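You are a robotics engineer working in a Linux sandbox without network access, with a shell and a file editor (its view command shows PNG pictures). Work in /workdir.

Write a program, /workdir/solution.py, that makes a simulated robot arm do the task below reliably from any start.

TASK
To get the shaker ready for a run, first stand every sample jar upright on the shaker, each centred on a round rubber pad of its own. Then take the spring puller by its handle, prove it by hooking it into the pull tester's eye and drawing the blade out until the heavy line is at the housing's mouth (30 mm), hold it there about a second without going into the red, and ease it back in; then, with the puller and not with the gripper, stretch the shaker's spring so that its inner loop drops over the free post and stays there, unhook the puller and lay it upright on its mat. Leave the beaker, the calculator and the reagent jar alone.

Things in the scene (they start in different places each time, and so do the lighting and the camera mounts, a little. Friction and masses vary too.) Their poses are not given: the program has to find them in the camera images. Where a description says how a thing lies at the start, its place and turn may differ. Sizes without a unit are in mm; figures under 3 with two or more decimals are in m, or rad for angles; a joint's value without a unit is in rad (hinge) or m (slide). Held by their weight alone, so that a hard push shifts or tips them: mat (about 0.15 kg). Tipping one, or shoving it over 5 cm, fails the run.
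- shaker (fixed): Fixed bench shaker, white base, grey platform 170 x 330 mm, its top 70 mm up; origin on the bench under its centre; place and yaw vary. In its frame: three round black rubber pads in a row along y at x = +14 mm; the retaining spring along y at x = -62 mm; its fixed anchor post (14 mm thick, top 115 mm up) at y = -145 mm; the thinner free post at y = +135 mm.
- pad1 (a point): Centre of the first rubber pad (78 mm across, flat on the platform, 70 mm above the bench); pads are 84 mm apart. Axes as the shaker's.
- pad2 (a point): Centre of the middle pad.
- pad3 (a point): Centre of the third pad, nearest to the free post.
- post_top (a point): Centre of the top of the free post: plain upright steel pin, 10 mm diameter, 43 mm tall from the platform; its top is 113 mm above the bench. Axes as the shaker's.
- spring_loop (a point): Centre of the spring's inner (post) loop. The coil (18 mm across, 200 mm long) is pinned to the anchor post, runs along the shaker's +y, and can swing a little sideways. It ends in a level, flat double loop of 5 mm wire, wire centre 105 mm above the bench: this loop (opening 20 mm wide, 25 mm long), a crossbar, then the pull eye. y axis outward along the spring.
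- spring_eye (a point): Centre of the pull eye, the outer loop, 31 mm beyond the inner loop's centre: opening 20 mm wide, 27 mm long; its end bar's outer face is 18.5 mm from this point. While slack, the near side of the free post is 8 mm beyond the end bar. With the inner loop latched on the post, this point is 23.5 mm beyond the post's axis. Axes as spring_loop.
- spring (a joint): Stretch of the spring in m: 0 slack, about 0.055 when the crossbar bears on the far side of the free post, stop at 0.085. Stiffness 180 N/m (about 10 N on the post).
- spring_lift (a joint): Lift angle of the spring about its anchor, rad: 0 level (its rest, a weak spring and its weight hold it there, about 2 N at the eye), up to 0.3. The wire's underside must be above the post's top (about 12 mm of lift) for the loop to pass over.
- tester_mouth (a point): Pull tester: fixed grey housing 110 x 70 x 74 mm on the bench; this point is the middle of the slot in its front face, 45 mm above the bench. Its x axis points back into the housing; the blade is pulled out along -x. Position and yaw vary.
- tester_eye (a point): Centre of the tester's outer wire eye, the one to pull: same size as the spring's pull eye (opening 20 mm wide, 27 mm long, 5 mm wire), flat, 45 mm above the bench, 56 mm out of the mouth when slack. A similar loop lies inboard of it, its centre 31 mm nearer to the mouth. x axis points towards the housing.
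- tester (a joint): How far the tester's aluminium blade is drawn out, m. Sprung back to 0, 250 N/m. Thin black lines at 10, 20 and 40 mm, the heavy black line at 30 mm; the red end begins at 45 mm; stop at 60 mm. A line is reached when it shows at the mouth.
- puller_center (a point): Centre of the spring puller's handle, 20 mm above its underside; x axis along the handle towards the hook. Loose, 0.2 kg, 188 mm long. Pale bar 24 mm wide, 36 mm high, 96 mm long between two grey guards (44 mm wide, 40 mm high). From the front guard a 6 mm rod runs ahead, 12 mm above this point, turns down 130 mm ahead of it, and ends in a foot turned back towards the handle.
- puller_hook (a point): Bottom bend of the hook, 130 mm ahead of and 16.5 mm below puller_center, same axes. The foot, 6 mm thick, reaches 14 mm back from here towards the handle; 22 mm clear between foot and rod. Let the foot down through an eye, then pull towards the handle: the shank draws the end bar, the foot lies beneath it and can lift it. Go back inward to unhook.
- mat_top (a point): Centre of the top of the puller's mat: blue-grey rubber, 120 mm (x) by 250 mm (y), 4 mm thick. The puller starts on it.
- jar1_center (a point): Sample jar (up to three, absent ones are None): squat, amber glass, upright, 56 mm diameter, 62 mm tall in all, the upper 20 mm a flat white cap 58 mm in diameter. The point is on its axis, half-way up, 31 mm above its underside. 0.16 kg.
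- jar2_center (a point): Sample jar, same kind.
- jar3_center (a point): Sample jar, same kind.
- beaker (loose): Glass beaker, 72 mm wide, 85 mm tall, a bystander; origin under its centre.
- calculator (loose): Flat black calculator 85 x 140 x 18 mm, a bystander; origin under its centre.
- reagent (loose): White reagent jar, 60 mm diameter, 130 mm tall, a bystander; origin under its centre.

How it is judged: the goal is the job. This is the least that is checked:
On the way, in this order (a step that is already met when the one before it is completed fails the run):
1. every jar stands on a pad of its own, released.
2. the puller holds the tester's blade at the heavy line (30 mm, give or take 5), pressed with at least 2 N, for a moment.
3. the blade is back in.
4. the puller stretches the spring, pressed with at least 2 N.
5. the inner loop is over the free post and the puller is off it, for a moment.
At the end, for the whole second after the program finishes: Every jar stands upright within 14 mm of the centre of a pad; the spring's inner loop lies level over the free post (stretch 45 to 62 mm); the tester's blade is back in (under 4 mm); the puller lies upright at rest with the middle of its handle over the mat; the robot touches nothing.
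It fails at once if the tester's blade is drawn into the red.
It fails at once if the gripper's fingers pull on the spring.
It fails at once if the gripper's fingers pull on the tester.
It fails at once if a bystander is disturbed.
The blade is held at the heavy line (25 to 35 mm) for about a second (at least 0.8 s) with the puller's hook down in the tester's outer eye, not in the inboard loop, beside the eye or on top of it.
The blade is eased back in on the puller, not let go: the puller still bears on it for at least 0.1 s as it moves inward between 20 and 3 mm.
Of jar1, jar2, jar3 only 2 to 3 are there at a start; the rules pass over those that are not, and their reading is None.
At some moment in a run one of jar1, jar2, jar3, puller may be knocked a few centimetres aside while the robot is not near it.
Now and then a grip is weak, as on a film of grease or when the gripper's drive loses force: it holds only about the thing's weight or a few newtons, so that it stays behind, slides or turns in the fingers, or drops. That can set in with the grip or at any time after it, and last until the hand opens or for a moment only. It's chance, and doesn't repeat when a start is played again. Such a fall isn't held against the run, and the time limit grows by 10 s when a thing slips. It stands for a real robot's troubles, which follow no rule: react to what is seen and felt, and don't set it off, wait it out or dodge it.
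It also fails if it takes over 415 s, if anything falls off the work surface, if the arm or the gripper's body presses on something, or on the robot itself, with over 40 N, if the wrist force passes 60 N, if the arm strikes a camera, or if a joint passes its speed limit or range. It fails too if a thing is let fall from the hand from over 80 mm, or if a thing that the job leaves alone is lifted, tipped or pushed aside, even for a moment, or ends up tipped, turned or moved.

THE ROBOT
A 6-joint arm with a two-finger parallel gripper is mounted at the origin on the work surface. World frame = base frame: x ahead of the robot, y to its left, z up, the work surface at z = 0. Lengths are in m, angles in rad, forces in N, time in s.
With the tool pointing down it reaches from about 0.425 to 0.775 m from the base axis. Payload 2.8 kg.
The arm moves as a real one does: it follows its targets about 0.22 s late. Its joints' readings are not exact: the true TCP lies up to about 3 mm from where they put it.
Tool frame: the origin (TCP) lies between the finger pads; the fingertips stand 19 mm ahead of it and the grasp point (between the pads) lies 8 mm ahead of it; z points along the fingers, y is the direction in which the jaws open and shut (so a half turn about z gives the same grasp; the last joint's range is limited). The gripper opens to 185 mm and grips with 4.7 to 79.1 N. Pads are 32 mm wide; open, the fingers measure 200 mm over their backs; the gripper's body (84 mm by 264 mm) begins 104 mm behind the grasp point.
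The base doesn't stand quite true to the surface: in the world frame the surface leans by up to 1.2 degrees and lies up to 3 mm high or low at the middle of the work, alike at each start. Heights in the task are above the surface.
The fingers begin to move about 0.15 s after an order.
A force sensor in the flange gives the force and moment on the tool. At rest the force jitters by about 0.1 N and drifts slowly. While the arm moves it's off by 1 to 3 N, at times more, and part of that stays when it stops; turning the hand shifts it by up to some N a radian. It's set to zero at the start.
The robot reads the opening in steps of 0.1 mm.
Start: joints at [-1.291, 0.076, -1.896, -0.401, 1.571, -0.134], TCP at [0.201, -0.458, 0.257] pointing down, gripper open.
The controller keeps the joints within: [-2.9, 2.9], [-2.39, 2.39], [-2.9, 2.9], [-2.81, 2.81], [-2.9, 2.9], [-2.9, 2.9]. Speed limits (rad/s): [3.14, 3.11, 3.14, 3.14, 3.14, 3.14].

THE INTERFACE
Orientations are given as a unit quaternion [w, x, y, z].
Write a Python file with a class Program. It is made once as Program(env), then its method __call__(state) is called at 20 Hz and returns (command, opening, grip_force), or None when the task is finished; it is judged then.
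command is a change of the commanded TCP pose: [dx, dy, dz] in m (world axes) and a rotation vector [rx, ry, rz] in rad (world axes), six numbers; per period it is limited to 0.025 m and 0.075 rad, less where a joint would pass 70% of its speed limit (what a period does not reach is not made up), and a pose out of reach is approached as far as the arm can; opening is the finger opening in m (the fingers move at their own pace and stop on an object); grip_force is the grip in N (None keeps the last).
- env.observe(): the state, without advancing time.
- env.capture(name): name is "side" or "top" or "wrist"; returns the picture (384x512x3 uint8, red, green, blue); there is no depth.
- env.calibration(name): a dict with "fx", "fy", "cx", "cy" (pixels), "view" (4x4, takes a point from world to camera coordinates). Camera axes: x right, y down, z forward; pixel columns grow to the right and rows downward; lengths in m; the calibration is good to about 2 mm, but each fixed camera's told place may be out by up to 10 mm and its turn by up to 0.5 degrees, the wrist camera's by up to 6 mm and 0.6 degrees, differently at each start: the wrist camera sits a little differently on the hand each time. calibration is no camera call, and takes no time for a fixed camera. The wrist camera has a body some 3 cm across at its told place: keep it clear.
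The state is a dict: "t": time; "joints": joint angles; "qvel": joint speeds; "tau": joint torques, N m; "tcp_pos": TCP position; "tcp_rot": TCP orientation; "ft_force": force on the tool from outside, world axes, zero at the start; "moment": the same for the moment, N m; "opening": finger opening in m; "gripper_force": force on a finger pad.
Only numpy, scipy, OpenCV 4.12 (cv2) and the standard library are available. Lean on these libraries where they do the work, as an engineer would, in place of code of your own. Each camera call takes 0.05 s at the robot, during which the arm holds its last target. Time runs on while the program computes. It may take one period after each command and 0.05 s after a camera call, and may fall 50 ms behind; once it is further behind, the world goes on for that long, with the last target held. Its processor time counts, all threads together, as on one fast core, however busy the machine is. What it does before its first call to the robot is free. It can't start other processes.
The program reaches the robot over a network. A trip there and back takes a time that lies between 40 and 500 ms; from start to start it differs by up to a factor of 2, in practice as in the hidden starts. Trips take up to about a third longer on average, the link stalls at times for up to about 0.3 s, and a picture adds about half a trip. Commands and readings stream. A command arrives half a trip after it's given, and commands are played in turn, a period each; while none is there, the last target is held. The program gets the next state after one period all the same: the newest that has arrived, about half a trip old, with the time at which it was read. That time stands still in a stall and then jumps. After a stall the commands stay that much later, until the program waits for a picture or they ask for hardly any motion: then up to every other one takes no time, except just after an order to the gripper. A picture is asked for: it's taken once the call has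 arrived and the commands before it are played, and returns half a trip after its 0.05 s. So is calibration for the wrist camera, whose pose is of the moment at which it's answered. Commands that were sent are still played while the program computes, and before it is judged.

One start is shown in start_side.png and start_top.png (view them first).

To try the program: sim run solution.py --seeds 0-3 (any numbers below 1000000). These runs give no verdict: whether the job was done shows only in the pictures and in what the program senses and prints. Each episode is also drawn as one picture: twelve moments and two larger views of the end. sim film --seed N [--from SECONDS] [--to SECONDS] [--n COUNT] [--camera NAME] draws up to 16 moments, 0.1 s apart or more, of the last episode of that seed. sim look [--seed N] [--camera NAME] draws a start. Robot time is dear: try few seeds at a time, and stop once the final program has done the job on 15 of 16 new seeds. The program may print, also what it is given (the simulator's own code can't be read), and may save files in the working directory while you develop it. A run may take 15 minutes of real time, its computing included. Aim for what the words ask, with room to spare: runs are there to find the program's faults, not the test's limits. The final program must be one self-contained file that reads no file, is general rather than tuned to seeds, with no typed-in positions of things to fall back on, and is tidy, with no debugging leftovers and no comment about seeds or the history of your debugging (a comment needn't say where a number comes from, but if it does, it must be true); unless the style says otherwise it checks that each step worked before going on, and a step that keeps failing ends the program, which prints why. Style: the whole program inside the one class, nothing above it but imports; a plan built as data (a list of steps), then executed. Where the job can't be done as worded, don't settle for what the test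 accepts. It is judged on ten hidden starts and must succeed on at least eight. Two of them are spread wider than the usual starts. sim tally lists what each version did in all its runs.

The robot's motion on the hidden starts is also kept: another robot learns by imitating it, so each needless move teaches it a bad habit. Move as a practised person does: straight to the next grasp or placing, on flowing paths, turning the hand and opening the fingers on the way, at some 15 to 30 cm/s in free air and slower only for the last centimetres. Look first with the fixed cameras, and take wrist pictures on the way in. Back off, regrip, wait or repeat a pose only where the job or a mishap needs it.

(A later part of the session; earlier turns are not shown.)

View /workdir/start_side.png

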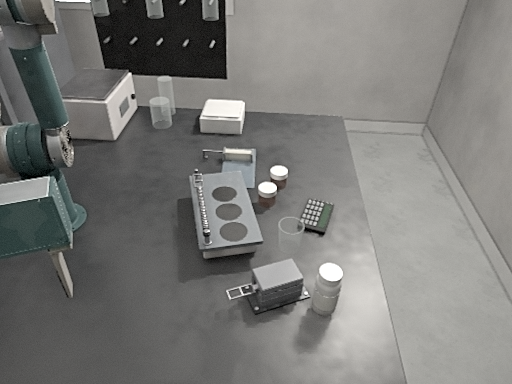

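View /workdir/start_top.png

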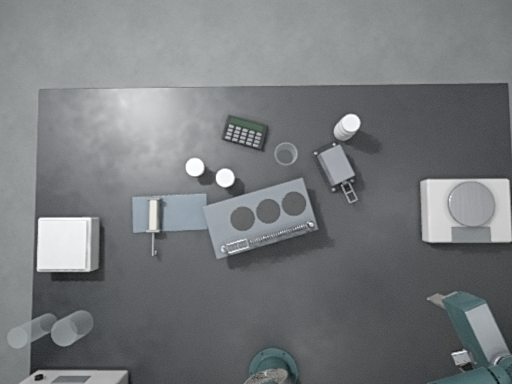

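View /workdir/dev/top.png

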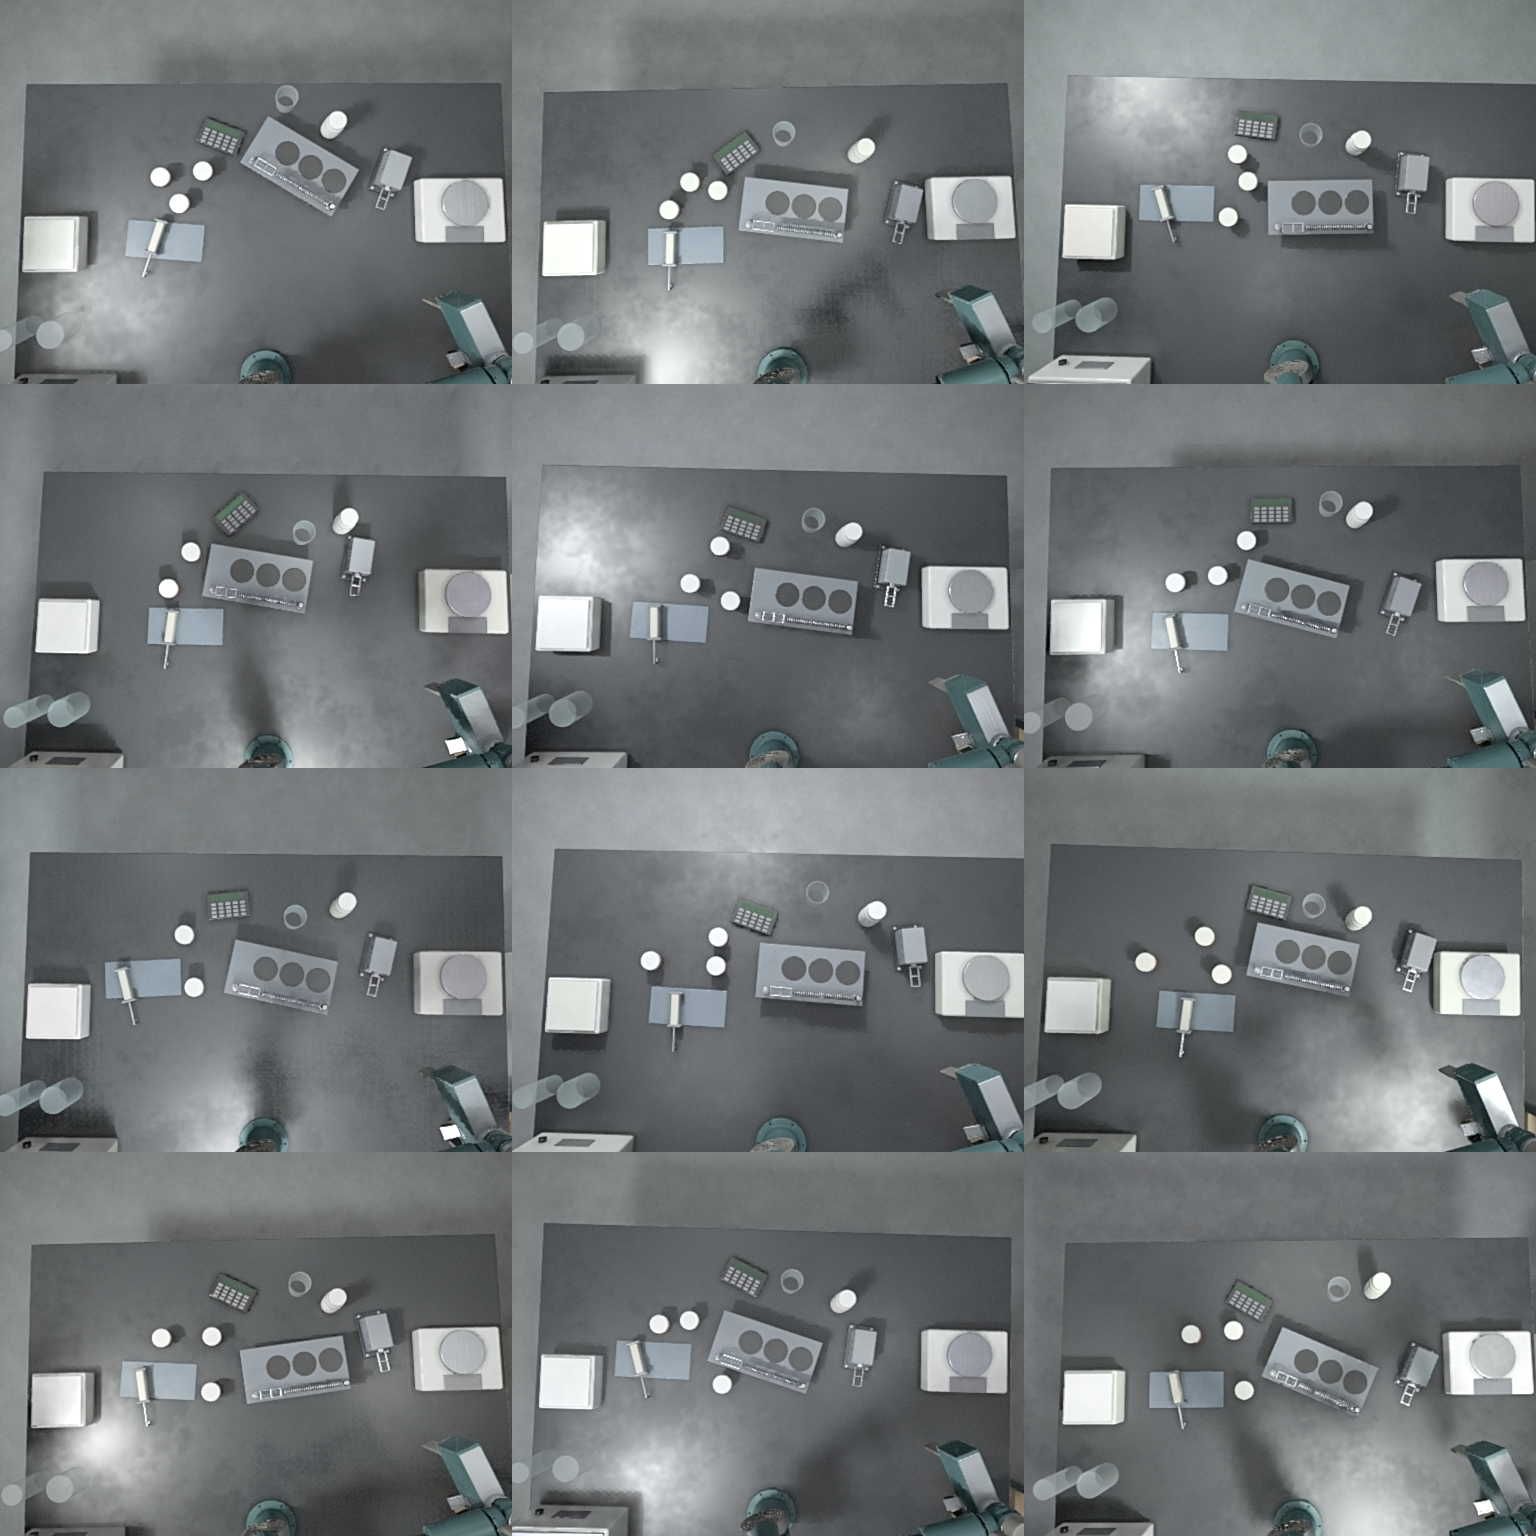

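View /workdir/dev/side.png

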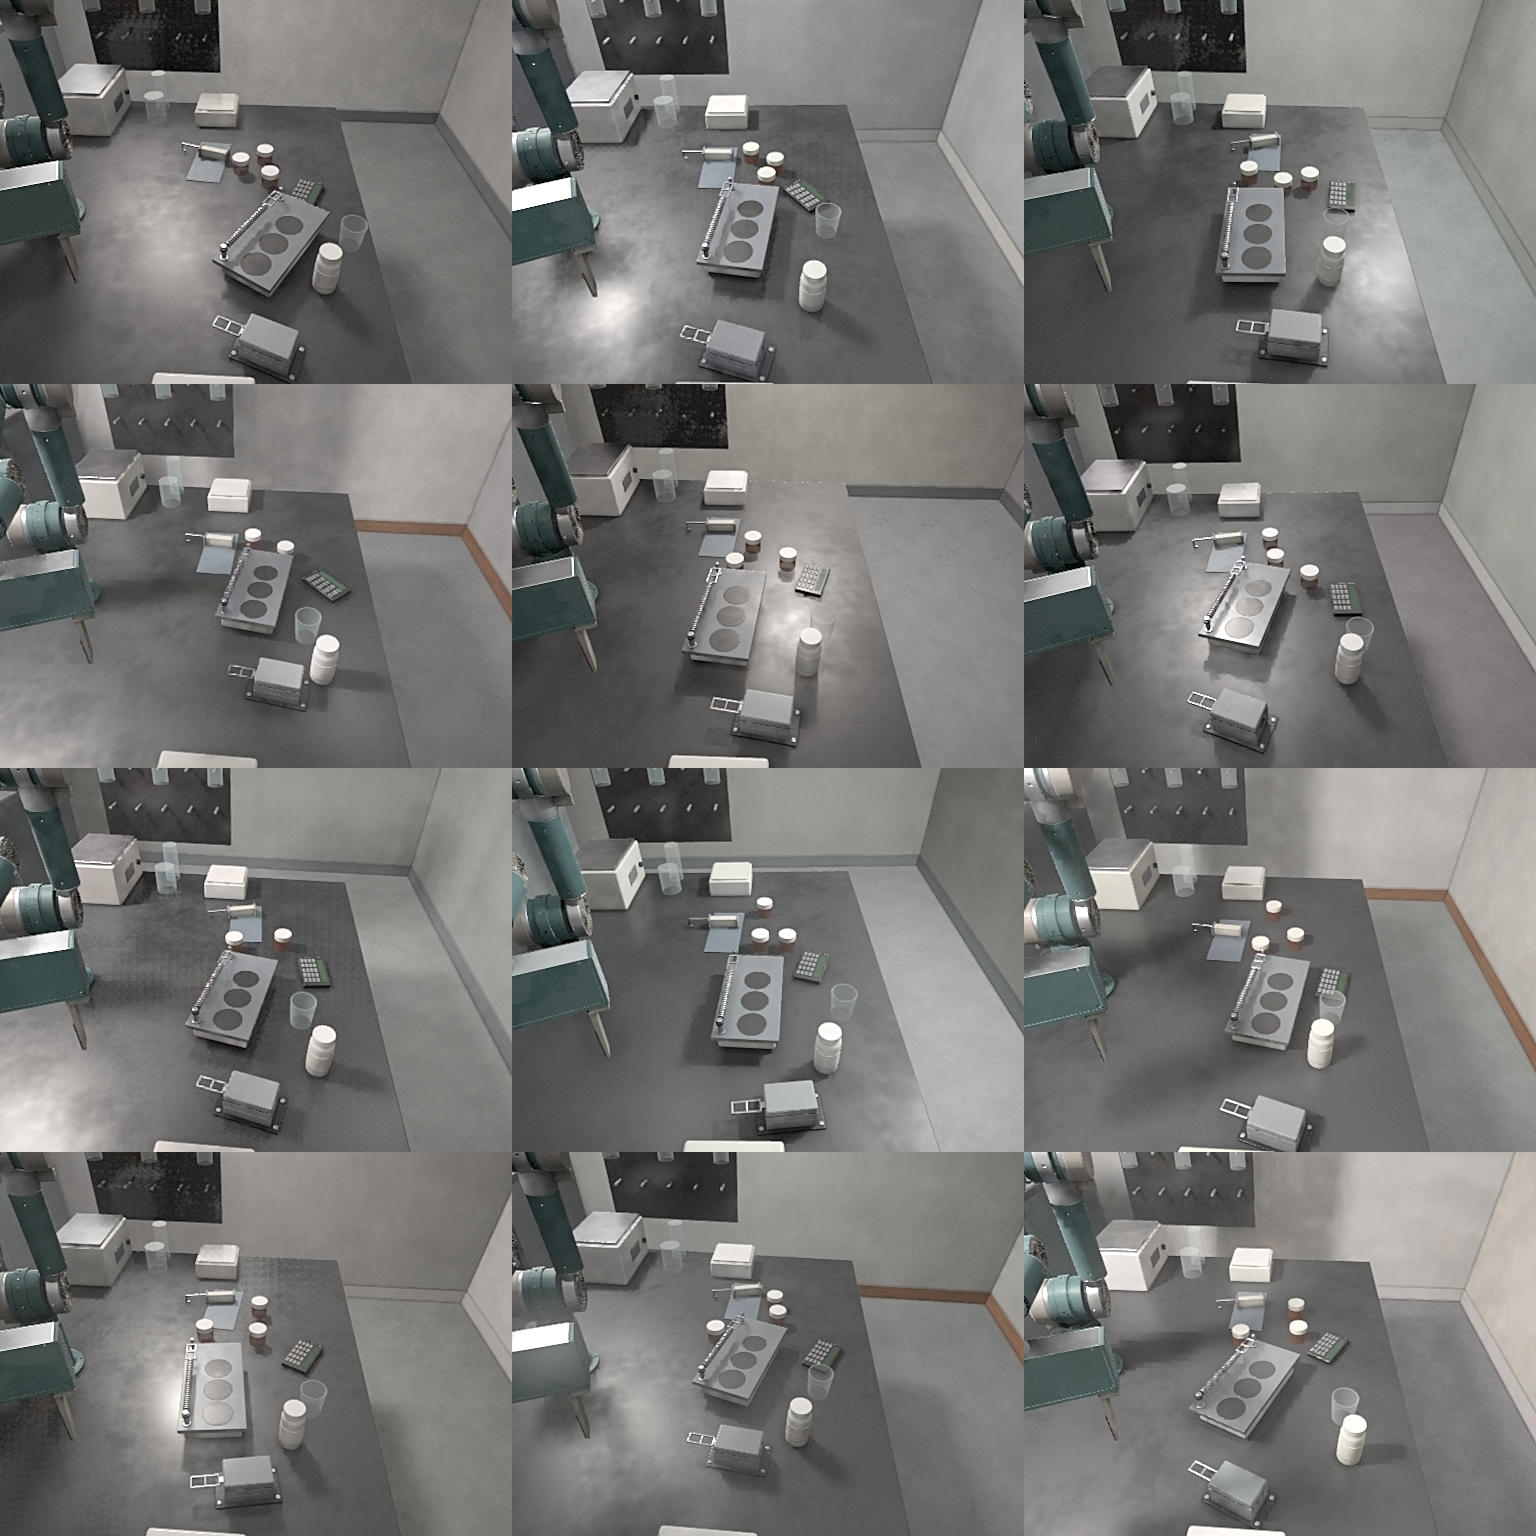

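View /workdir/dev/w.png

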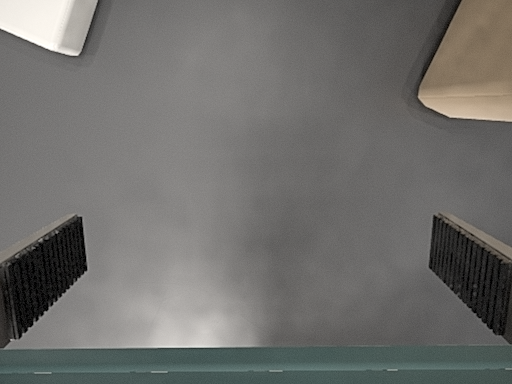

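```bash
cd /workdir; cat > dev/g.py <<'E'
import pickle,cv2,numpy as np
from scipy.spatial.transform import Rotation as R
np.set_printoptions(precision=4,suppress=True)
D=[pickle.load(open(f'dev/p_{k}.pkl','rb')) for k in range(12)]
st=D[0]['st']; T=np.eye(4); T[:3,:3]=R.from_quat(st['tcp_rot'],scalar_first=True).as_matrix(); T[:3,3]=st['tcp_pos']
print(T); print(np.linalg.inv(T)@np.linalg.inv(D[0]['wrist'][1]['view']))
for d in D:
  print([ (np.linalg.inv(d[n][1]['view'])[:3,3],round(d[n][1]['fx']),round(d[n][1]['cx']),round(d[n][1]['cy'])) for n in('top','side')])
def ortho(im,c,z,x0=.25,x1=.95,y0=-.6,y1=.65,res=.001):
  X,Y=np.meshgrid(np.arange(x1,x0,-res),np.arange(y1,y0,-res),indexing='ij')
  P=np.stack([X,Y,X*0+z,X*0+1],-1)@c['view'].T
  return cv2.remap(im,(c['fx']*P[...,0]/P[...,2]+c['cx']).astype('f4'),(c['fy']*P[...,1]/P[...,2]+c['cy']).astype('f4'),cv2.INTER_CUBIC)
cv2.imwrite('dev/o.png',np.vstack([ortho(*D[0][n],.07) for n in ('top','side')])[:,:,::-1])
E
python3 dev/g.py
```

View /workdir/dev/o.png

```text
[[ 0.4021 -0.9156 -0.0005  0.2009]
 [-0.9156 -0.4021  0.0018 -0.4574]
 [-0.0019 -0.0003 -1.      0.2567]
 [ 0.      0.      0.      1.    ]]
[[ 0.0006 -0.9754 -0.2206  0.0731]
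 [ 1.      0.0005  0.0007  0.0047]
 [-0.0006 -0.2206  0.9754 -0.1922]
 [ 0.      0.      0.      1.    ]]
[(array([0.5034, 0.01  , 1.2535]), 382, 257, 191), (array([ 0.6198, -0.8651,  0.7928]), 388, 249, 194)]
[(array([0.4809, 0.0218, 1.2716]), 382, 257, 191), (array([ 0.6195, -0.8514,  0.8079]), 388, 249, 194)]
[(array([0.5084, 0.0202, 1.2814]), 382, 257, 191), (array([ 0.5992, -0.8375,  0.7958]), 388, 249, 194)]
[(array([0.4828, 0.0081, 1.273 ]), 382, 257, 191), (array([ 0.6349, -0.8802,  0.8221]), 388, 249, 194)]
[(array([0.4959, 0.0367, 1.2816]), 382, 257, 191), (array([ 0.6168, -0.8454,  0.8305]), 388, 249, 194)]
[(array([0.4929, 0.0325, 1.2623]), 382, 257, 191), (array([ 0.6003, -0.8552,  0.8155]), 388, 249, 194)]
[(array([0.5183, 0.0074, 1.2671]), 382, 257, 191), (array([ 0.6183, -0.861 ,  0.8093]), 388, 249, 194)]
[(array([0.4767, 0.0105, 1.2565]), 382, 257, 191), (array([ 0.6004, -0.8675,  0.8157]), 388, 249, 194)]
[(array([0.5149, 0.0271, 1.2709]), 382, 257, 191), (array([ 0.6333, -0.8663,  0.8342]), 388, 249, 194)]
[(array([0.4959, 0.0219, 1.2783]), 382, 257, 191), (array([ 0.6322, -0.8476,  0.8144]), 388, 249, 194)]
[(array([0.5201, 0.0082, 1.2825]), 382, 257, 191), (array([ 0.6365, -0.8434,  0.8348]), 388, 249, 194)]
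[(array([0.4878, 0.0121, 1.2837]), 382, 257, 191), (array([ 0.628 , -0.8683,  0.8397]), 388, 249, 194)]
```

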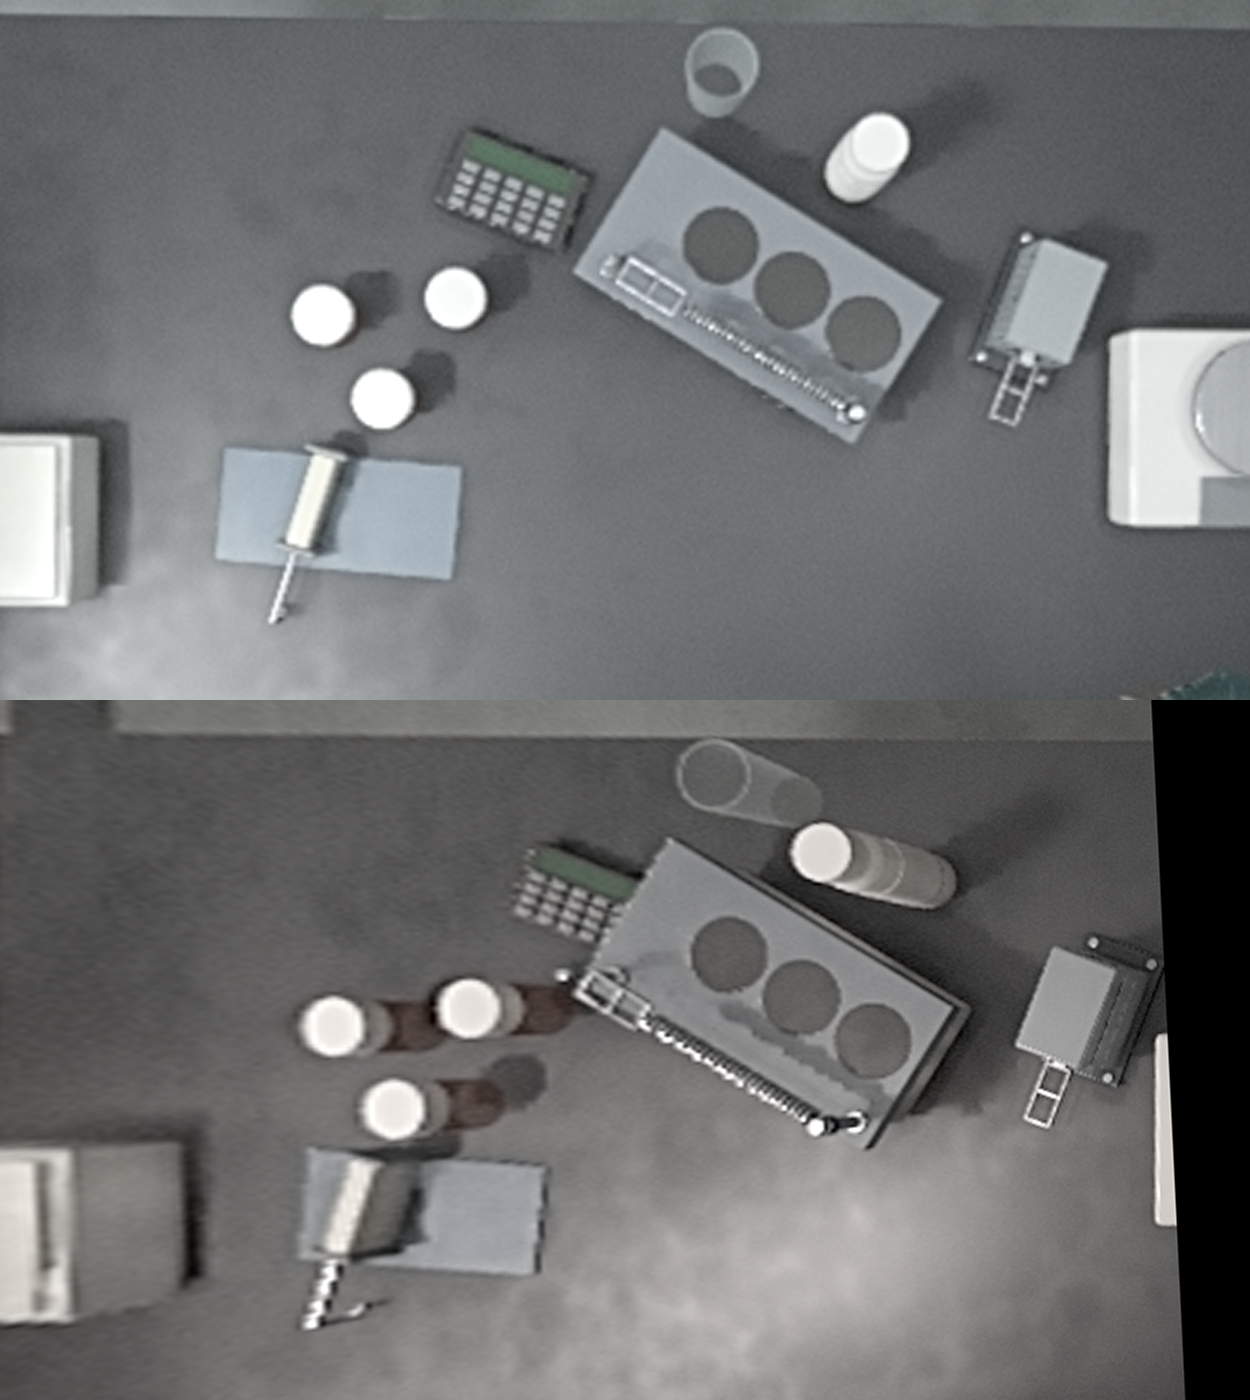

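```bash
cd /workdir; cat > dev/explore.py <<'E'
import numpy as np, cv2, pickle
from scipy.spatial.transform import Rotation as R
class Program:
    def __init__(s, env):
        s.env=env; s.st=env.observe(); s.log=[]; s.pics=[]
        s.p=np.array(s.st['tcp_pos']); s.R=R.from_quat(s.st['tcp_rot'],scalar_first=True)
        m=s.R.as_matrix(); s.yaw=np.arctan2(m[1,0],m[0,0]); s.op=.185; s.f=20
        s.g=s.run()
    def go(s,p,yaw,v=.25):
        p=np.array(p); p0=s.p.copy(); y0=s.yaw; yaw=np.radians(yaw)
        n=int(max(np.linalg.norm(p-p0)/v,abs(yaw-y0)/1.2,.3)*1.6*20)+1
        for i in range(1,n+1):
            u=(1-np.cos(np.pi*i/n))/2
            q=p0+(p-p0)*u; s.yaw=y0+(yaw-y0)*u
            Rn=R.from_euler('xz',[np.pi,s.yaw])
            c=np.r_[q-s.p,(Rn*s.R.inv()).as_rotvec()]; s.p=q; s.R=Rn
            yield c
    def wait(s,t):
        for i in range(int(t*20)): yield np.zeros(6)
    def pic(s,names=('wrist',)):
        yield from s.wait(.5)
        for n in names:
            t=s.st['t']; im=s.env.capture(n); st=s.env.observe(); c=s.env.calibration(n); s.pics.append((n,im,c,s.env.observe(),s.p.copy(),s.yaw))
            print(n,round(t,2),round(st['t'],2),(st['tcp_pos']-s.p).round(4),st['joints'].round(2),st['ft_force'].round(2),st['moment'].round(3),st['opening'])
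    def run(s):
        yield from s.pic(('top','side','wrist'))
        yield from s.go([.47,-.34,.2],-21); yield from s.pic()
        s.op=.1
        yield from s.go([.62,-.14,.25],-30); yield from s.pic()
        yield from s.go([.63,-.02,.22],-120); yield from s.pic()
        yield from s.go([.6,.25,.17],0); yield from s.pic()
        s.op=.06
        yield from s.go([.46,.34,.16],162); yield from s.pic()
        yield from s.go([.445,.345,.08],162); yield from s.pic()
        s.f=60
        yield from s.go([.445,.345,.04],162,.05); yield from s.pic()
        s.op=0
        yield from s.wait(1); yield from s.pic()
        yield from s.go([.445,.345,.2],162); yield from s.pic(('wrist','side','top'))
        yield from s.go([.45,-.33,.17],-21); yield from s.pic(('wrist','side','top'))
        yield from s.go([.45,-.33,.22],-21); 
        yield from s.go([.70,.07,.22],-121); yield from s.pic(('wrist','side','top'))
        pickle.dump((s.log,s.pics),open('/workdir/dev/ex.pkl','wb'))
    def __call__(s,st):
        s.st=st; s.log.append((st,s.p.copy(),s.yaw,s.op))
        c=next(s.g,None)
        return None if c is None else (c,s.op,s.f)
E
time sim run dev/explore.py --seeds 0; python3 -c "
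import pickle,cv2,numpy as np
L,P=pickle.load(open('dev/ex.pkl','rb'))
ims=[p[1] for p in P[3:]]; ims+= [ims[0]*0]*(-len(ims)%3)
cv2.imwrite('dev/a.png',np.vstack([np.hstack(ims[i:i+3]) for i in range(0,len(ims),3)])[:,:,::-1])"
```

View /workdir/dev/a.png

```text
seed 0: ran (51.38 s)
  peaks (forces smoothed over 0.04 s; joint_speed as a share of its limit): {'wrist_N': 3.7, 'joint_speed': 0.41}
  printed:
    top 0.27 0.98 [ 0.0001 -0.0003  0.0004] [-1.29  0.08 -1.9  -0.4   1.57 -0.13] [-0.03 -0.07 -0.17] [-0.003  0.006 -0.003] 0.18457199999999999
    side 0.27 1.77 [ 0.0001 -0.0003  0.0005] [-1.29  0.08 -1.9  -0.4   1.57 -0.13] [ 0.03 -0.2  -0.26] [-0.005  0.001 -0.002] 0.18457199999999999
    wrist 0.27 2.39 [ 0.0001 -0.0003  0.0004] [-1.29  0.08 -1.9  -0.4   1.57 -0.13] [ 0.15 -0.09 -0.51] [-0.002  0.004  0.006] 0.18457199999999999
    wrist 5.36 5.95 [-0.0002 -0.0007  0.0009] [-0.74  0.35 -1.76 -0.55  1.57 -0.38] [-6.89 -1.54 -0.23] [-0.041  0.238  0.045] 0.18457199999999999
    wrist 8.65 9.45 [ 0.0001 -0.0005  0.0008] [-0.33  0.44 -1.43 -0.3   1.57  0.2 ] [-6.01 -0.98 -0.13] [-0.025  0.214  0.033] 0.100008
    wrist 12.5 13.2 [ 0.0002 -0.0005  0.0009] [-0.14  0.45 -1.52 -0.4   1.57  1.96] [ 6.74 -5.03  0.35] [-0.169 -0.222  0.008] 0.100008
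    wrist 16.97 17.68 [ 0.0001 -0.0007  0.0007] [ 0.29  0.56 -1.54 -0.53  1.57  0.29] [-9.92 -4.19 -0.68] [-0.142  0.328  0.073] 0.100008
    wrist 22.47 23.14 [ 0.0001 -0.0004  0.0008] [ 0.52  0.4  -1.86 -0.69  1.57 -2.31] [  4.14 -15.9   -0.27] [-0.53  -0.121  0.116] 0.060048
    wrist 24.54 25.4 [ 0.0003 -0.0002  0.0013] [ 0.54  0.56 -1.99 -0.98  1.57 -2.29] [  3.89 -16.08   0.06] [-0.527 -0.11   0.116] 0.060048
    wrist 27.77 28.42 [ 0.0002 -0.0004  0.0009] [ 0.54  0.66 -2.02 -1.11  1.57 -2.29] [  3.28 -15.71   0.55] [-0.528 -0.094  0.112] 0.060048
    wrist 30.44 31.12 [ 0.0001 -0.0004  0.0008] [ 0.54  0.66 -2.02 -1.11  1.57 -2.29] [  3.64 -15.76   0.25] [-0.52  -0.116  0.114] 0.02376
    wrist 33.23 34.01 [ 0.     -0.0005  0.0004] [ 0.54  0.31 -1.82 -0.56  1.57 -2.29] [  3.76 -16.21  -2.3 ] [-0.526 -0.118  0.112] 0.02376
    side 33.23 35.14 [ 0.0001 -0.0005  0.0008] [ 0.54  0.31 -1.82 -0.56  1.57 -2.29] [  3.79 -15.89  -2.35] [-0.528 -0.121  0.113] 0.02376
    top 33.23 35.88 [ 0.0001 -0.0005  0.0008] [ 0.54  0.31 -1.82 -0.56  1.57 -2.29] [  3.58 -16.24  -2.29] [-0.528 -0.119  0.111] 0.02376
    wrist 40.71 41.48 [ 0.0002 -0.0004  0.0008] [-0.75  0.35 -1.9  -0.68  1.57 -0.39] [-6.73 -0.51 -2.25] [-0.002  0.247  0.046] 0.02376
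    side 40.71 42.58 [ 0.0001 -0.0004  0.0008] [-0.75  0.35 -1.9  -0.68  1.57 -0.39] [-6.84 -0.77 -2.18] [0.    0.247 0.045] 0.02376
    top 40.71 43.26 [ 0.0001 -0.0004  0.0008] [-0.75  0.35 -1.9  -0.68  1.57 -0.39] [-6.99 -0.79 -2.21] [-0.006  0.244  0.044] 0.02376
    wrist 47.34 48.03 [ 0.0001 -0.0006  0.0009] [ 0.    0.65 -1.18 -0.26  1.57  2.12] [ 6.57 -5.31 -1.99] [-0.147 -0.214  0.006] 0.02376
    side 47.34 49.23 [ 0.0001 -0.0004  0.0008] [ 0.    0.65 -1.18 -0.26  1.57  2.12] [ 6.46 -5.21 -1.87] [-0.158 -0.208  0.004] 0.02376
    top 47.34 49.81 [ 0.0001 -0.0004  0.0008] [ 0.    0.65 -1.18 -0.26  1.57  2.12] [ 6.55 -5.36 -1.98] [-0.157 -0.204  0.012] 0.02376
seed 0 drawn, picture: /workdir/pics/film_13_0.png
1 run

real	0m42.816s
user	0m0.035s
sys	0m0.013s
```

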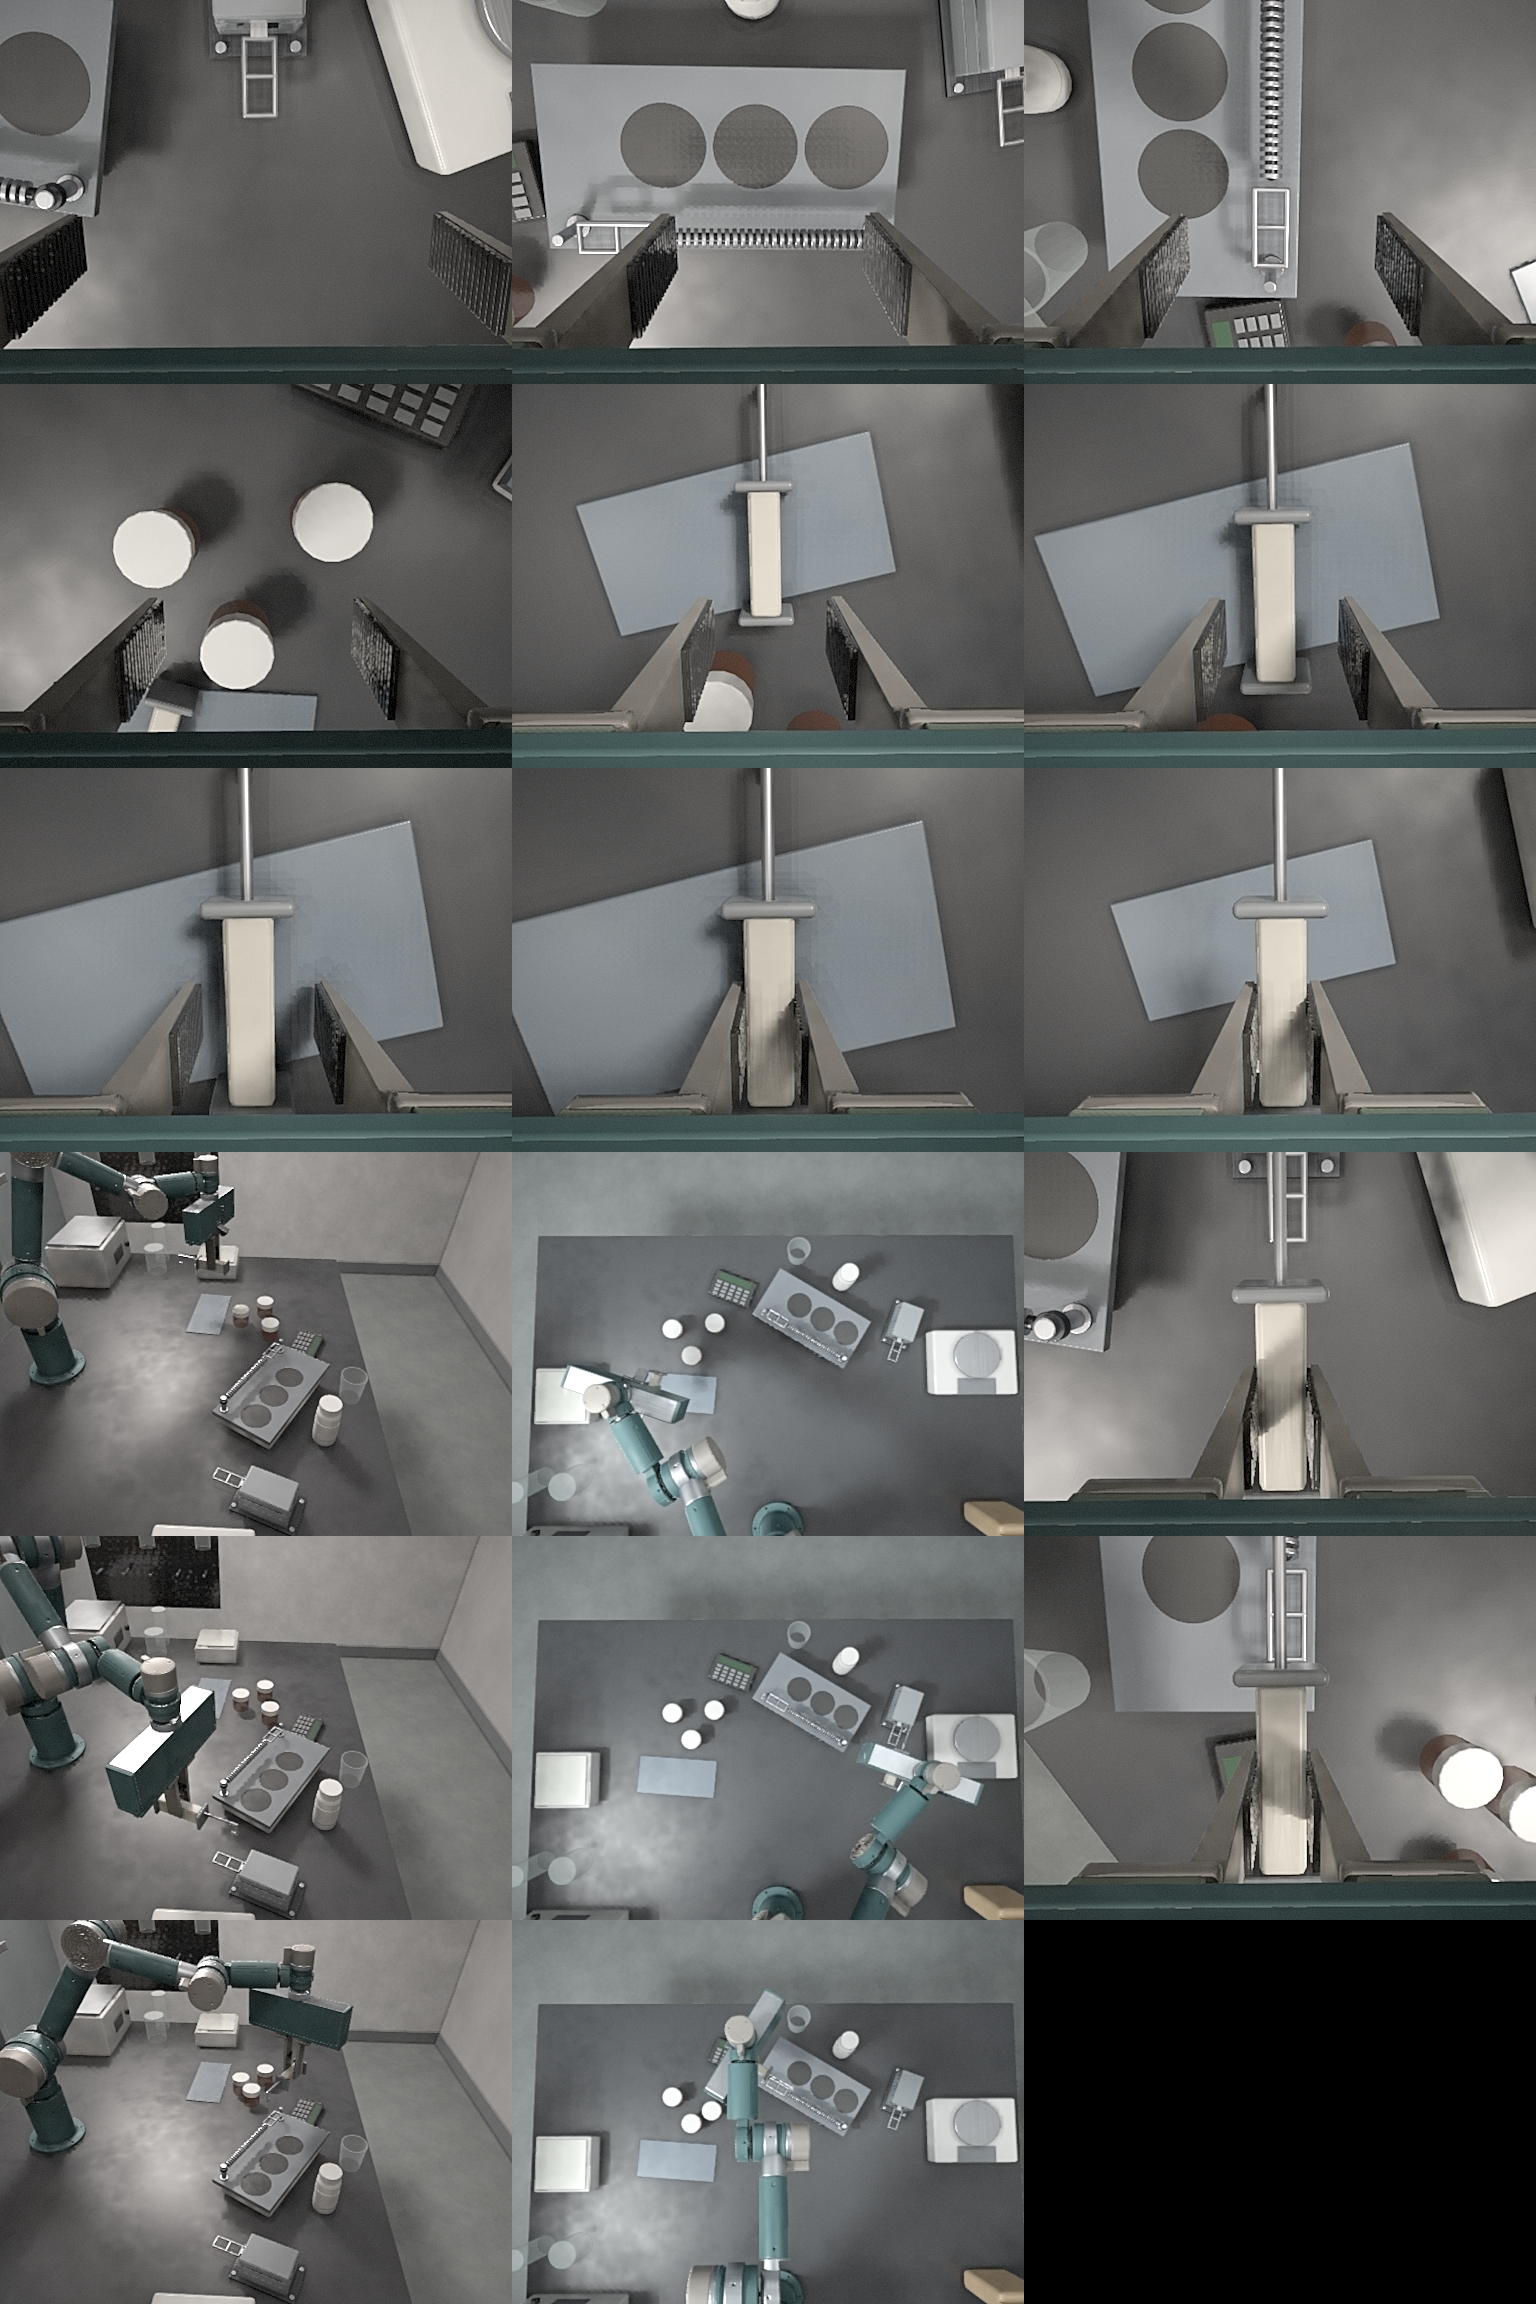

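```bash
cd /workdir; cat > dev/h.py <<'E'
import pickle,cv2,numpy as np
from scipy.spatial.transform import Rotation as R
np.set_printoptions(precision=4,suppress=True,linewidth=150)
L,P=pickle.load(open('dev/ex.pkl','rb'))
def z(i,x,y,w,h,k): return cv2.resize(P[i][1][y:y+h,x:x+w],None,fx=k,fy=k,interpolation=cv2.INTER_CUBIC)
a=np.hstack([z(3,190,0,140,140,5),z(5,180,170,140,140,5)]); b=np.hstack([z(10,190,100,140,140,5),z(6,100,110,140,140,5)])
cv2.imwrite('dev/a.png',np.vstack([a,b])[:,:,::-1])
for n,im,c,st,p,yaw in P:
  if n=='wrist':
    T=np.eye(4); T[:3,:3]=R.from_quat(st['tcp_rot'],scalar_first=True).as_matrix(); T[:3,3]=st['tcp_pos']
    H=np.linalg.inv(T)@np.linalg.inv(c['view']); print(H[:3,3],R.from_matrix(H[:3,:3]).as_rotvec(),(R.from_matrix(T[:3,:3])*R.from_euler('xz',[np.pi,yaw]).inv()).as_rotvec())
for i in range(55,85): st,p,y,o=L[i]; print(round(st['t'],3),p,st['tcp_pos']-p,st['ft_force'].round(1),st['opening'])
j=[i for i,l in enumerate(L) if l[3]==0][0]
for l in L[j-1:j+25]: print(round(l[0]['t'],2),l[0]['opening'],round(l[0]['gripper_force'],1),l[0]['ft_force'].round(1))
# kinematics
from scipy.optimize import least_squares
Q=np.array([l[0]['joints'] for l in L]);X=np.array([l[0]['tcp_pos'] for l in L])
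def fk(k,q):
  a=q[:,1];b=a-q[:,2]
  r=k[0]*np.sin(a)+k[1]*np.sin(b)+k[2]+k[5]*np.cos(b);zz=k[3]+k[0]*np.cos(a)+k[1]*np.cos(b)-k[5]*np.sin(b)
  return np.c_[r*np.cos(q[:,0])-k[4]*np.sin(q[:,0]),r*np.sin(q[:,0])+k[4]*np.cos(q[:,0]),zz]
s=least_squares(lambda k:(fk(k,Q)-X).ravel(),[.4,.3,.1,0,0,0]);print(s.x,s.fun.std())
E
python3 dev/h.py
```

View /workdir/dev/a.png

```text
[ 0.0729  0.0047 -0.1917] [-0.1758 -0.175   1.5631] [ 0.0009  0.0002 -0.    ]
[ 0.0729  0.0047 -0.1917] [-0.1758 -0.175   1.5631] [-0.0009 -0.0017 -0.    ]
[ 0.0729  0.0047 -0.1917] [-0.1758 -0.175   1.5631] [-0.0011 -0.0015 -0.    ]
[ 0.0729  0.0047 -0.1917] [-0.1758 -0.175   1.5631] [-0.0015  0.0012 -0.    ]
[ 0.0729  0.0047 -0.1917] [-0.1758 -0.175   1.5631] [-0.0003 -0.0019 -0.    ]
[ 0.0729  0.0047 -0.1917] [-0.1758 -0.175   1.5631] [ 0.0012  0.0019 -0.    ]
[ 0.0729  0.0047 -0.1917] [-0.1758 -0.175   1.5631] [0.0008 0.0016 0.    ]
[ 0.0729  0.0047 -0.1917] [-0.1758 -0.175   1.5631] [ 0.0008  0.0016 -0.    ]
[ 0.0729  0.0047 -0.1917] [-0.1758 -0.175   1.5631] [ 0.0007  0.0016 -0.0001]
[ 0.0729  0.0047 -0.1917] [-0.1758 -0.175   1.5631] [ 0.0007  0.0017 -0.0001]
[ 0.0729  0.0047 -0.1917] [-0.1758 -0.175   1.5631] [-0.0009 -0.0017 -0.    ]
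[ 0.0729  0.0047 -0.1917] [-0.1758 -0.175   1.5631] [-0.0015  0.0012 -0.    ]
5.075 [ 0.47 -0.34  0.2 ] [-0.0472 -0.0203  0.0098] [-5.9 -1.6 -1.5] 0.18457199999999999
5.175 [ 0.47 -0.34  0.2 ] [-0.0324 -0.014   0.0068] [-6.7 -2.7 -0.9] 0.18457199999999999
5.225 [ 0.47 -0.34  0.2 ] [-0.0258 -0.0113  0.0057] [-5.  -2.  -0.1] 0.18457199999999999
5.275 [ 0.47 -0.34  0.2 ] [-0.02   -0.009   0.0046] [-6.3 -1.9 -0.5] 0.18457199999999999
5.358 [ 0.47 -0.34  0.2 ] [-0.0121 -0.0057  0.003 ] [-6.5 -0.8  0.4] 0.18457199999999999
6.508 [ 0.4703 -0.3395  0.2001] [-0.0002 -0.0009  0.0007] [-7.1 -1.5 -0.3] 0.18457199999999999
6.558 [ 0.4714 -0.3382  0.2005] [-0.0012 -0.0022  0.0003] [-7.  -1.6 -0.4] 0.18457199999999999
6.625 [ 0.473  -0.3359  0.201 ] [-0.0029 -0.0045 -0.0002] [-7.2 -1.4 -0.2] 0.18457199999999999
6.675 [ 0.4754 -0.3328  0.2018] [-0.0052 -0.0076 -0.001 ] [-7.  -1.4 -0.1] 0.18457199999999999
6.725 [ 0.4783 -0.3289  0.2028] [-0.0082 -0.0115 -0.002 ] [-6.8 -1.5 -0.2] 0.18457199999999999
6.775 [ 0.4819 -0.3241  0.204 ] [-0.0118 -0.0163 -0.0032] [-7.  -1.6 -0.2] 0.18457199999999999
6.825 [ 0.486  -0.3186  0.2053] [-0.0159 -0.0218 -0.0046] [-6.9 -1.4 -0.2] 0.18457199999999999
6.875 [ 0.4907 -0.3124  0.2069] [-0.0206 -0.0281 -0.0061] [-7.1 -1.6 -0.3] 0.18457199999999999
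6.925 [ 0.4959 -0.3055  0.2086] [-0.0258 -0.0349 -0.0079] [-7.  -1.3 -0.4] 0.18457199999999999
6.975 [ 0.5015 -0.298   0.2105] [-0.0314 -0.0424 -0.0097] [-7.  -1.4 -0.3] 0.18457199999999999
6.992 [ 0.5075 -0.29    0.2125] [-0.0374 -0.0504 -0.0117] [-6.8 -1.3 -0.2] 0.18457199999999999
6.992 [ 0.5138 -0.2815  0.2146] [-0.0437 -0.0589 -0.0138] [-6.8 -1.3 -0.2] 0.18457199999999999
7.025 [ 0.5205 -0.2727  0.2168] [-0.0503 -0.0677 -0.016 ] [-6.9 -1.4 -0.4] 0.18457199999999999
7.075 [ 0.5273 -0.2636  0.2191] [-0.0572 -0.0769 -0.0183] [-6.9 -1.4 -0.3] 0.18457199999999999
7.125 [ 0.5343 -0.2542  0.2214] [-0.0641 -0.0861 -0.0207] [-7.3 -1.7 -0. ] 0.18457199999999999
7.292 [ 0.5414 -0.2448  0.2238] [-0.0681 -0.0927 -0.0221] [-7.9 -2.1 -0.8] 0.162648
7.342 [ 0.5486 -0.2352  0.2262] [-0.0731 -0.1001 -0.0238] [-6.6 -2.7  0.3] 0.153468
7.367 [ 0.5557 -0.2258  0.2286] [-0.079 -0.108 -0.026] [-7.1 -1.9  0. ] 0.14882399999999998
7.367 [ 0.5627 -0.2164  0.2309] [-0.0861 -0.1173 -0.0284] [-7.1 -1.9  0. ] 0.14882399999999998
7.408 [ 0.5695 -0.2073  0.2332] [-0.0908 -0.1233 -0.0305] [-7.8 -1.5  0. ] 0.141048
7.458 [ 0.5762 -0.1985  0.2354] [-0.0945 -0.1277 -0.0323] [-7.5 -1.1 -0.2] 0.131652
7.508 [ 0.5825 -0.19    0.2375] [-0.0972 -0.1309 -0.0337] [-7.7 -1.2 -0.8] 0.12225599999999999
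7.625 [ 0.5885 -0.182   0.2395] [-0.0923 -0.1246 -0.0321] [-7.7 -1.6 -1.4] 0.10335599999999999
7.675 [ 0.5941 -0.1745  0.2414] [-0.0925 -0.125  -0.0321] [-8.3 -1.6 -0.5] 0.101196
7.725 [ 0.5993 -0.1676  0.2431] [-0.0919 -0.1242 -0.0318] [-7.9 -0.8 -1.3] 0.10044
27.77 0.060048 0.0 [  3.6 -15.8   0.2]
29.0 0.060048 0.0 [  3.9 -15.8   0.3]
29.05 0.060048 0.0 [  3.4 -15.7   0.3]
29.1 0.060048 0.0 [  3.5 -15.9   0.3]
29.1 0.060048 0.0 [  3.5 -15.9   0.3]
29.15 0.060048 0.0 [  3.8 -15.9   0.2]
29.2 0.060048 0.0 [  3.7 -15.9   0.4]
29.25 0.060048 0.0 [  3.4 -15.6   0.3]
29.35 0.060048 0.0 [  3.8 -15.7   0.6]
29.4 0.060048 0.0 [  3.7 -15.9   0.3]
29.45 0.060048 0.0 [  3.5 -15.7   0.3]
29.5 0.060048 0.0 [  3.7 -15.6   0.4]
29.55 0.058643999999999995 0.0 [  3.6 -15.8   0.2]
29.6 0.052379999999999996 0.0 [  3.7 -15.9   0.3]
29.65 0.044064 0.0 [  3.7 -15.8   0.1]
29.67 0.041148 0.0 [  3.6 -15.8   0.2]
29.67 0.041148 0.0 [  3.6 -15.8   0.2]
29.67 0.041148 0.0 [  3.6 -15.8   0.2]
29.72 0.031967999999999996 0.2 [  3.5 -15.8   0.3]
29.77 0.02376 59.9 [  3.4 -12.1  -0.9]
29.82 0.02376 59.8 [  3.5 -15.4   0.1]
30.0 0.02376 59.8 [  3.6 -15.7  -0.1]
30.04 0.02376 59.8 [  3.5 -15.8   0.1]
30.06 0.02376 59.8 [  3.7 -15.5   0.2]
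30.11 0.02376 59.8 [  3.7 -15.9  -0.1]
30.15 0.02376 59.8 [  3.5 -15.9   0.1]
[0.3637 0.2791 0.2114 0.0043 0.0669 0.0002] 0.0006132430184048306
```

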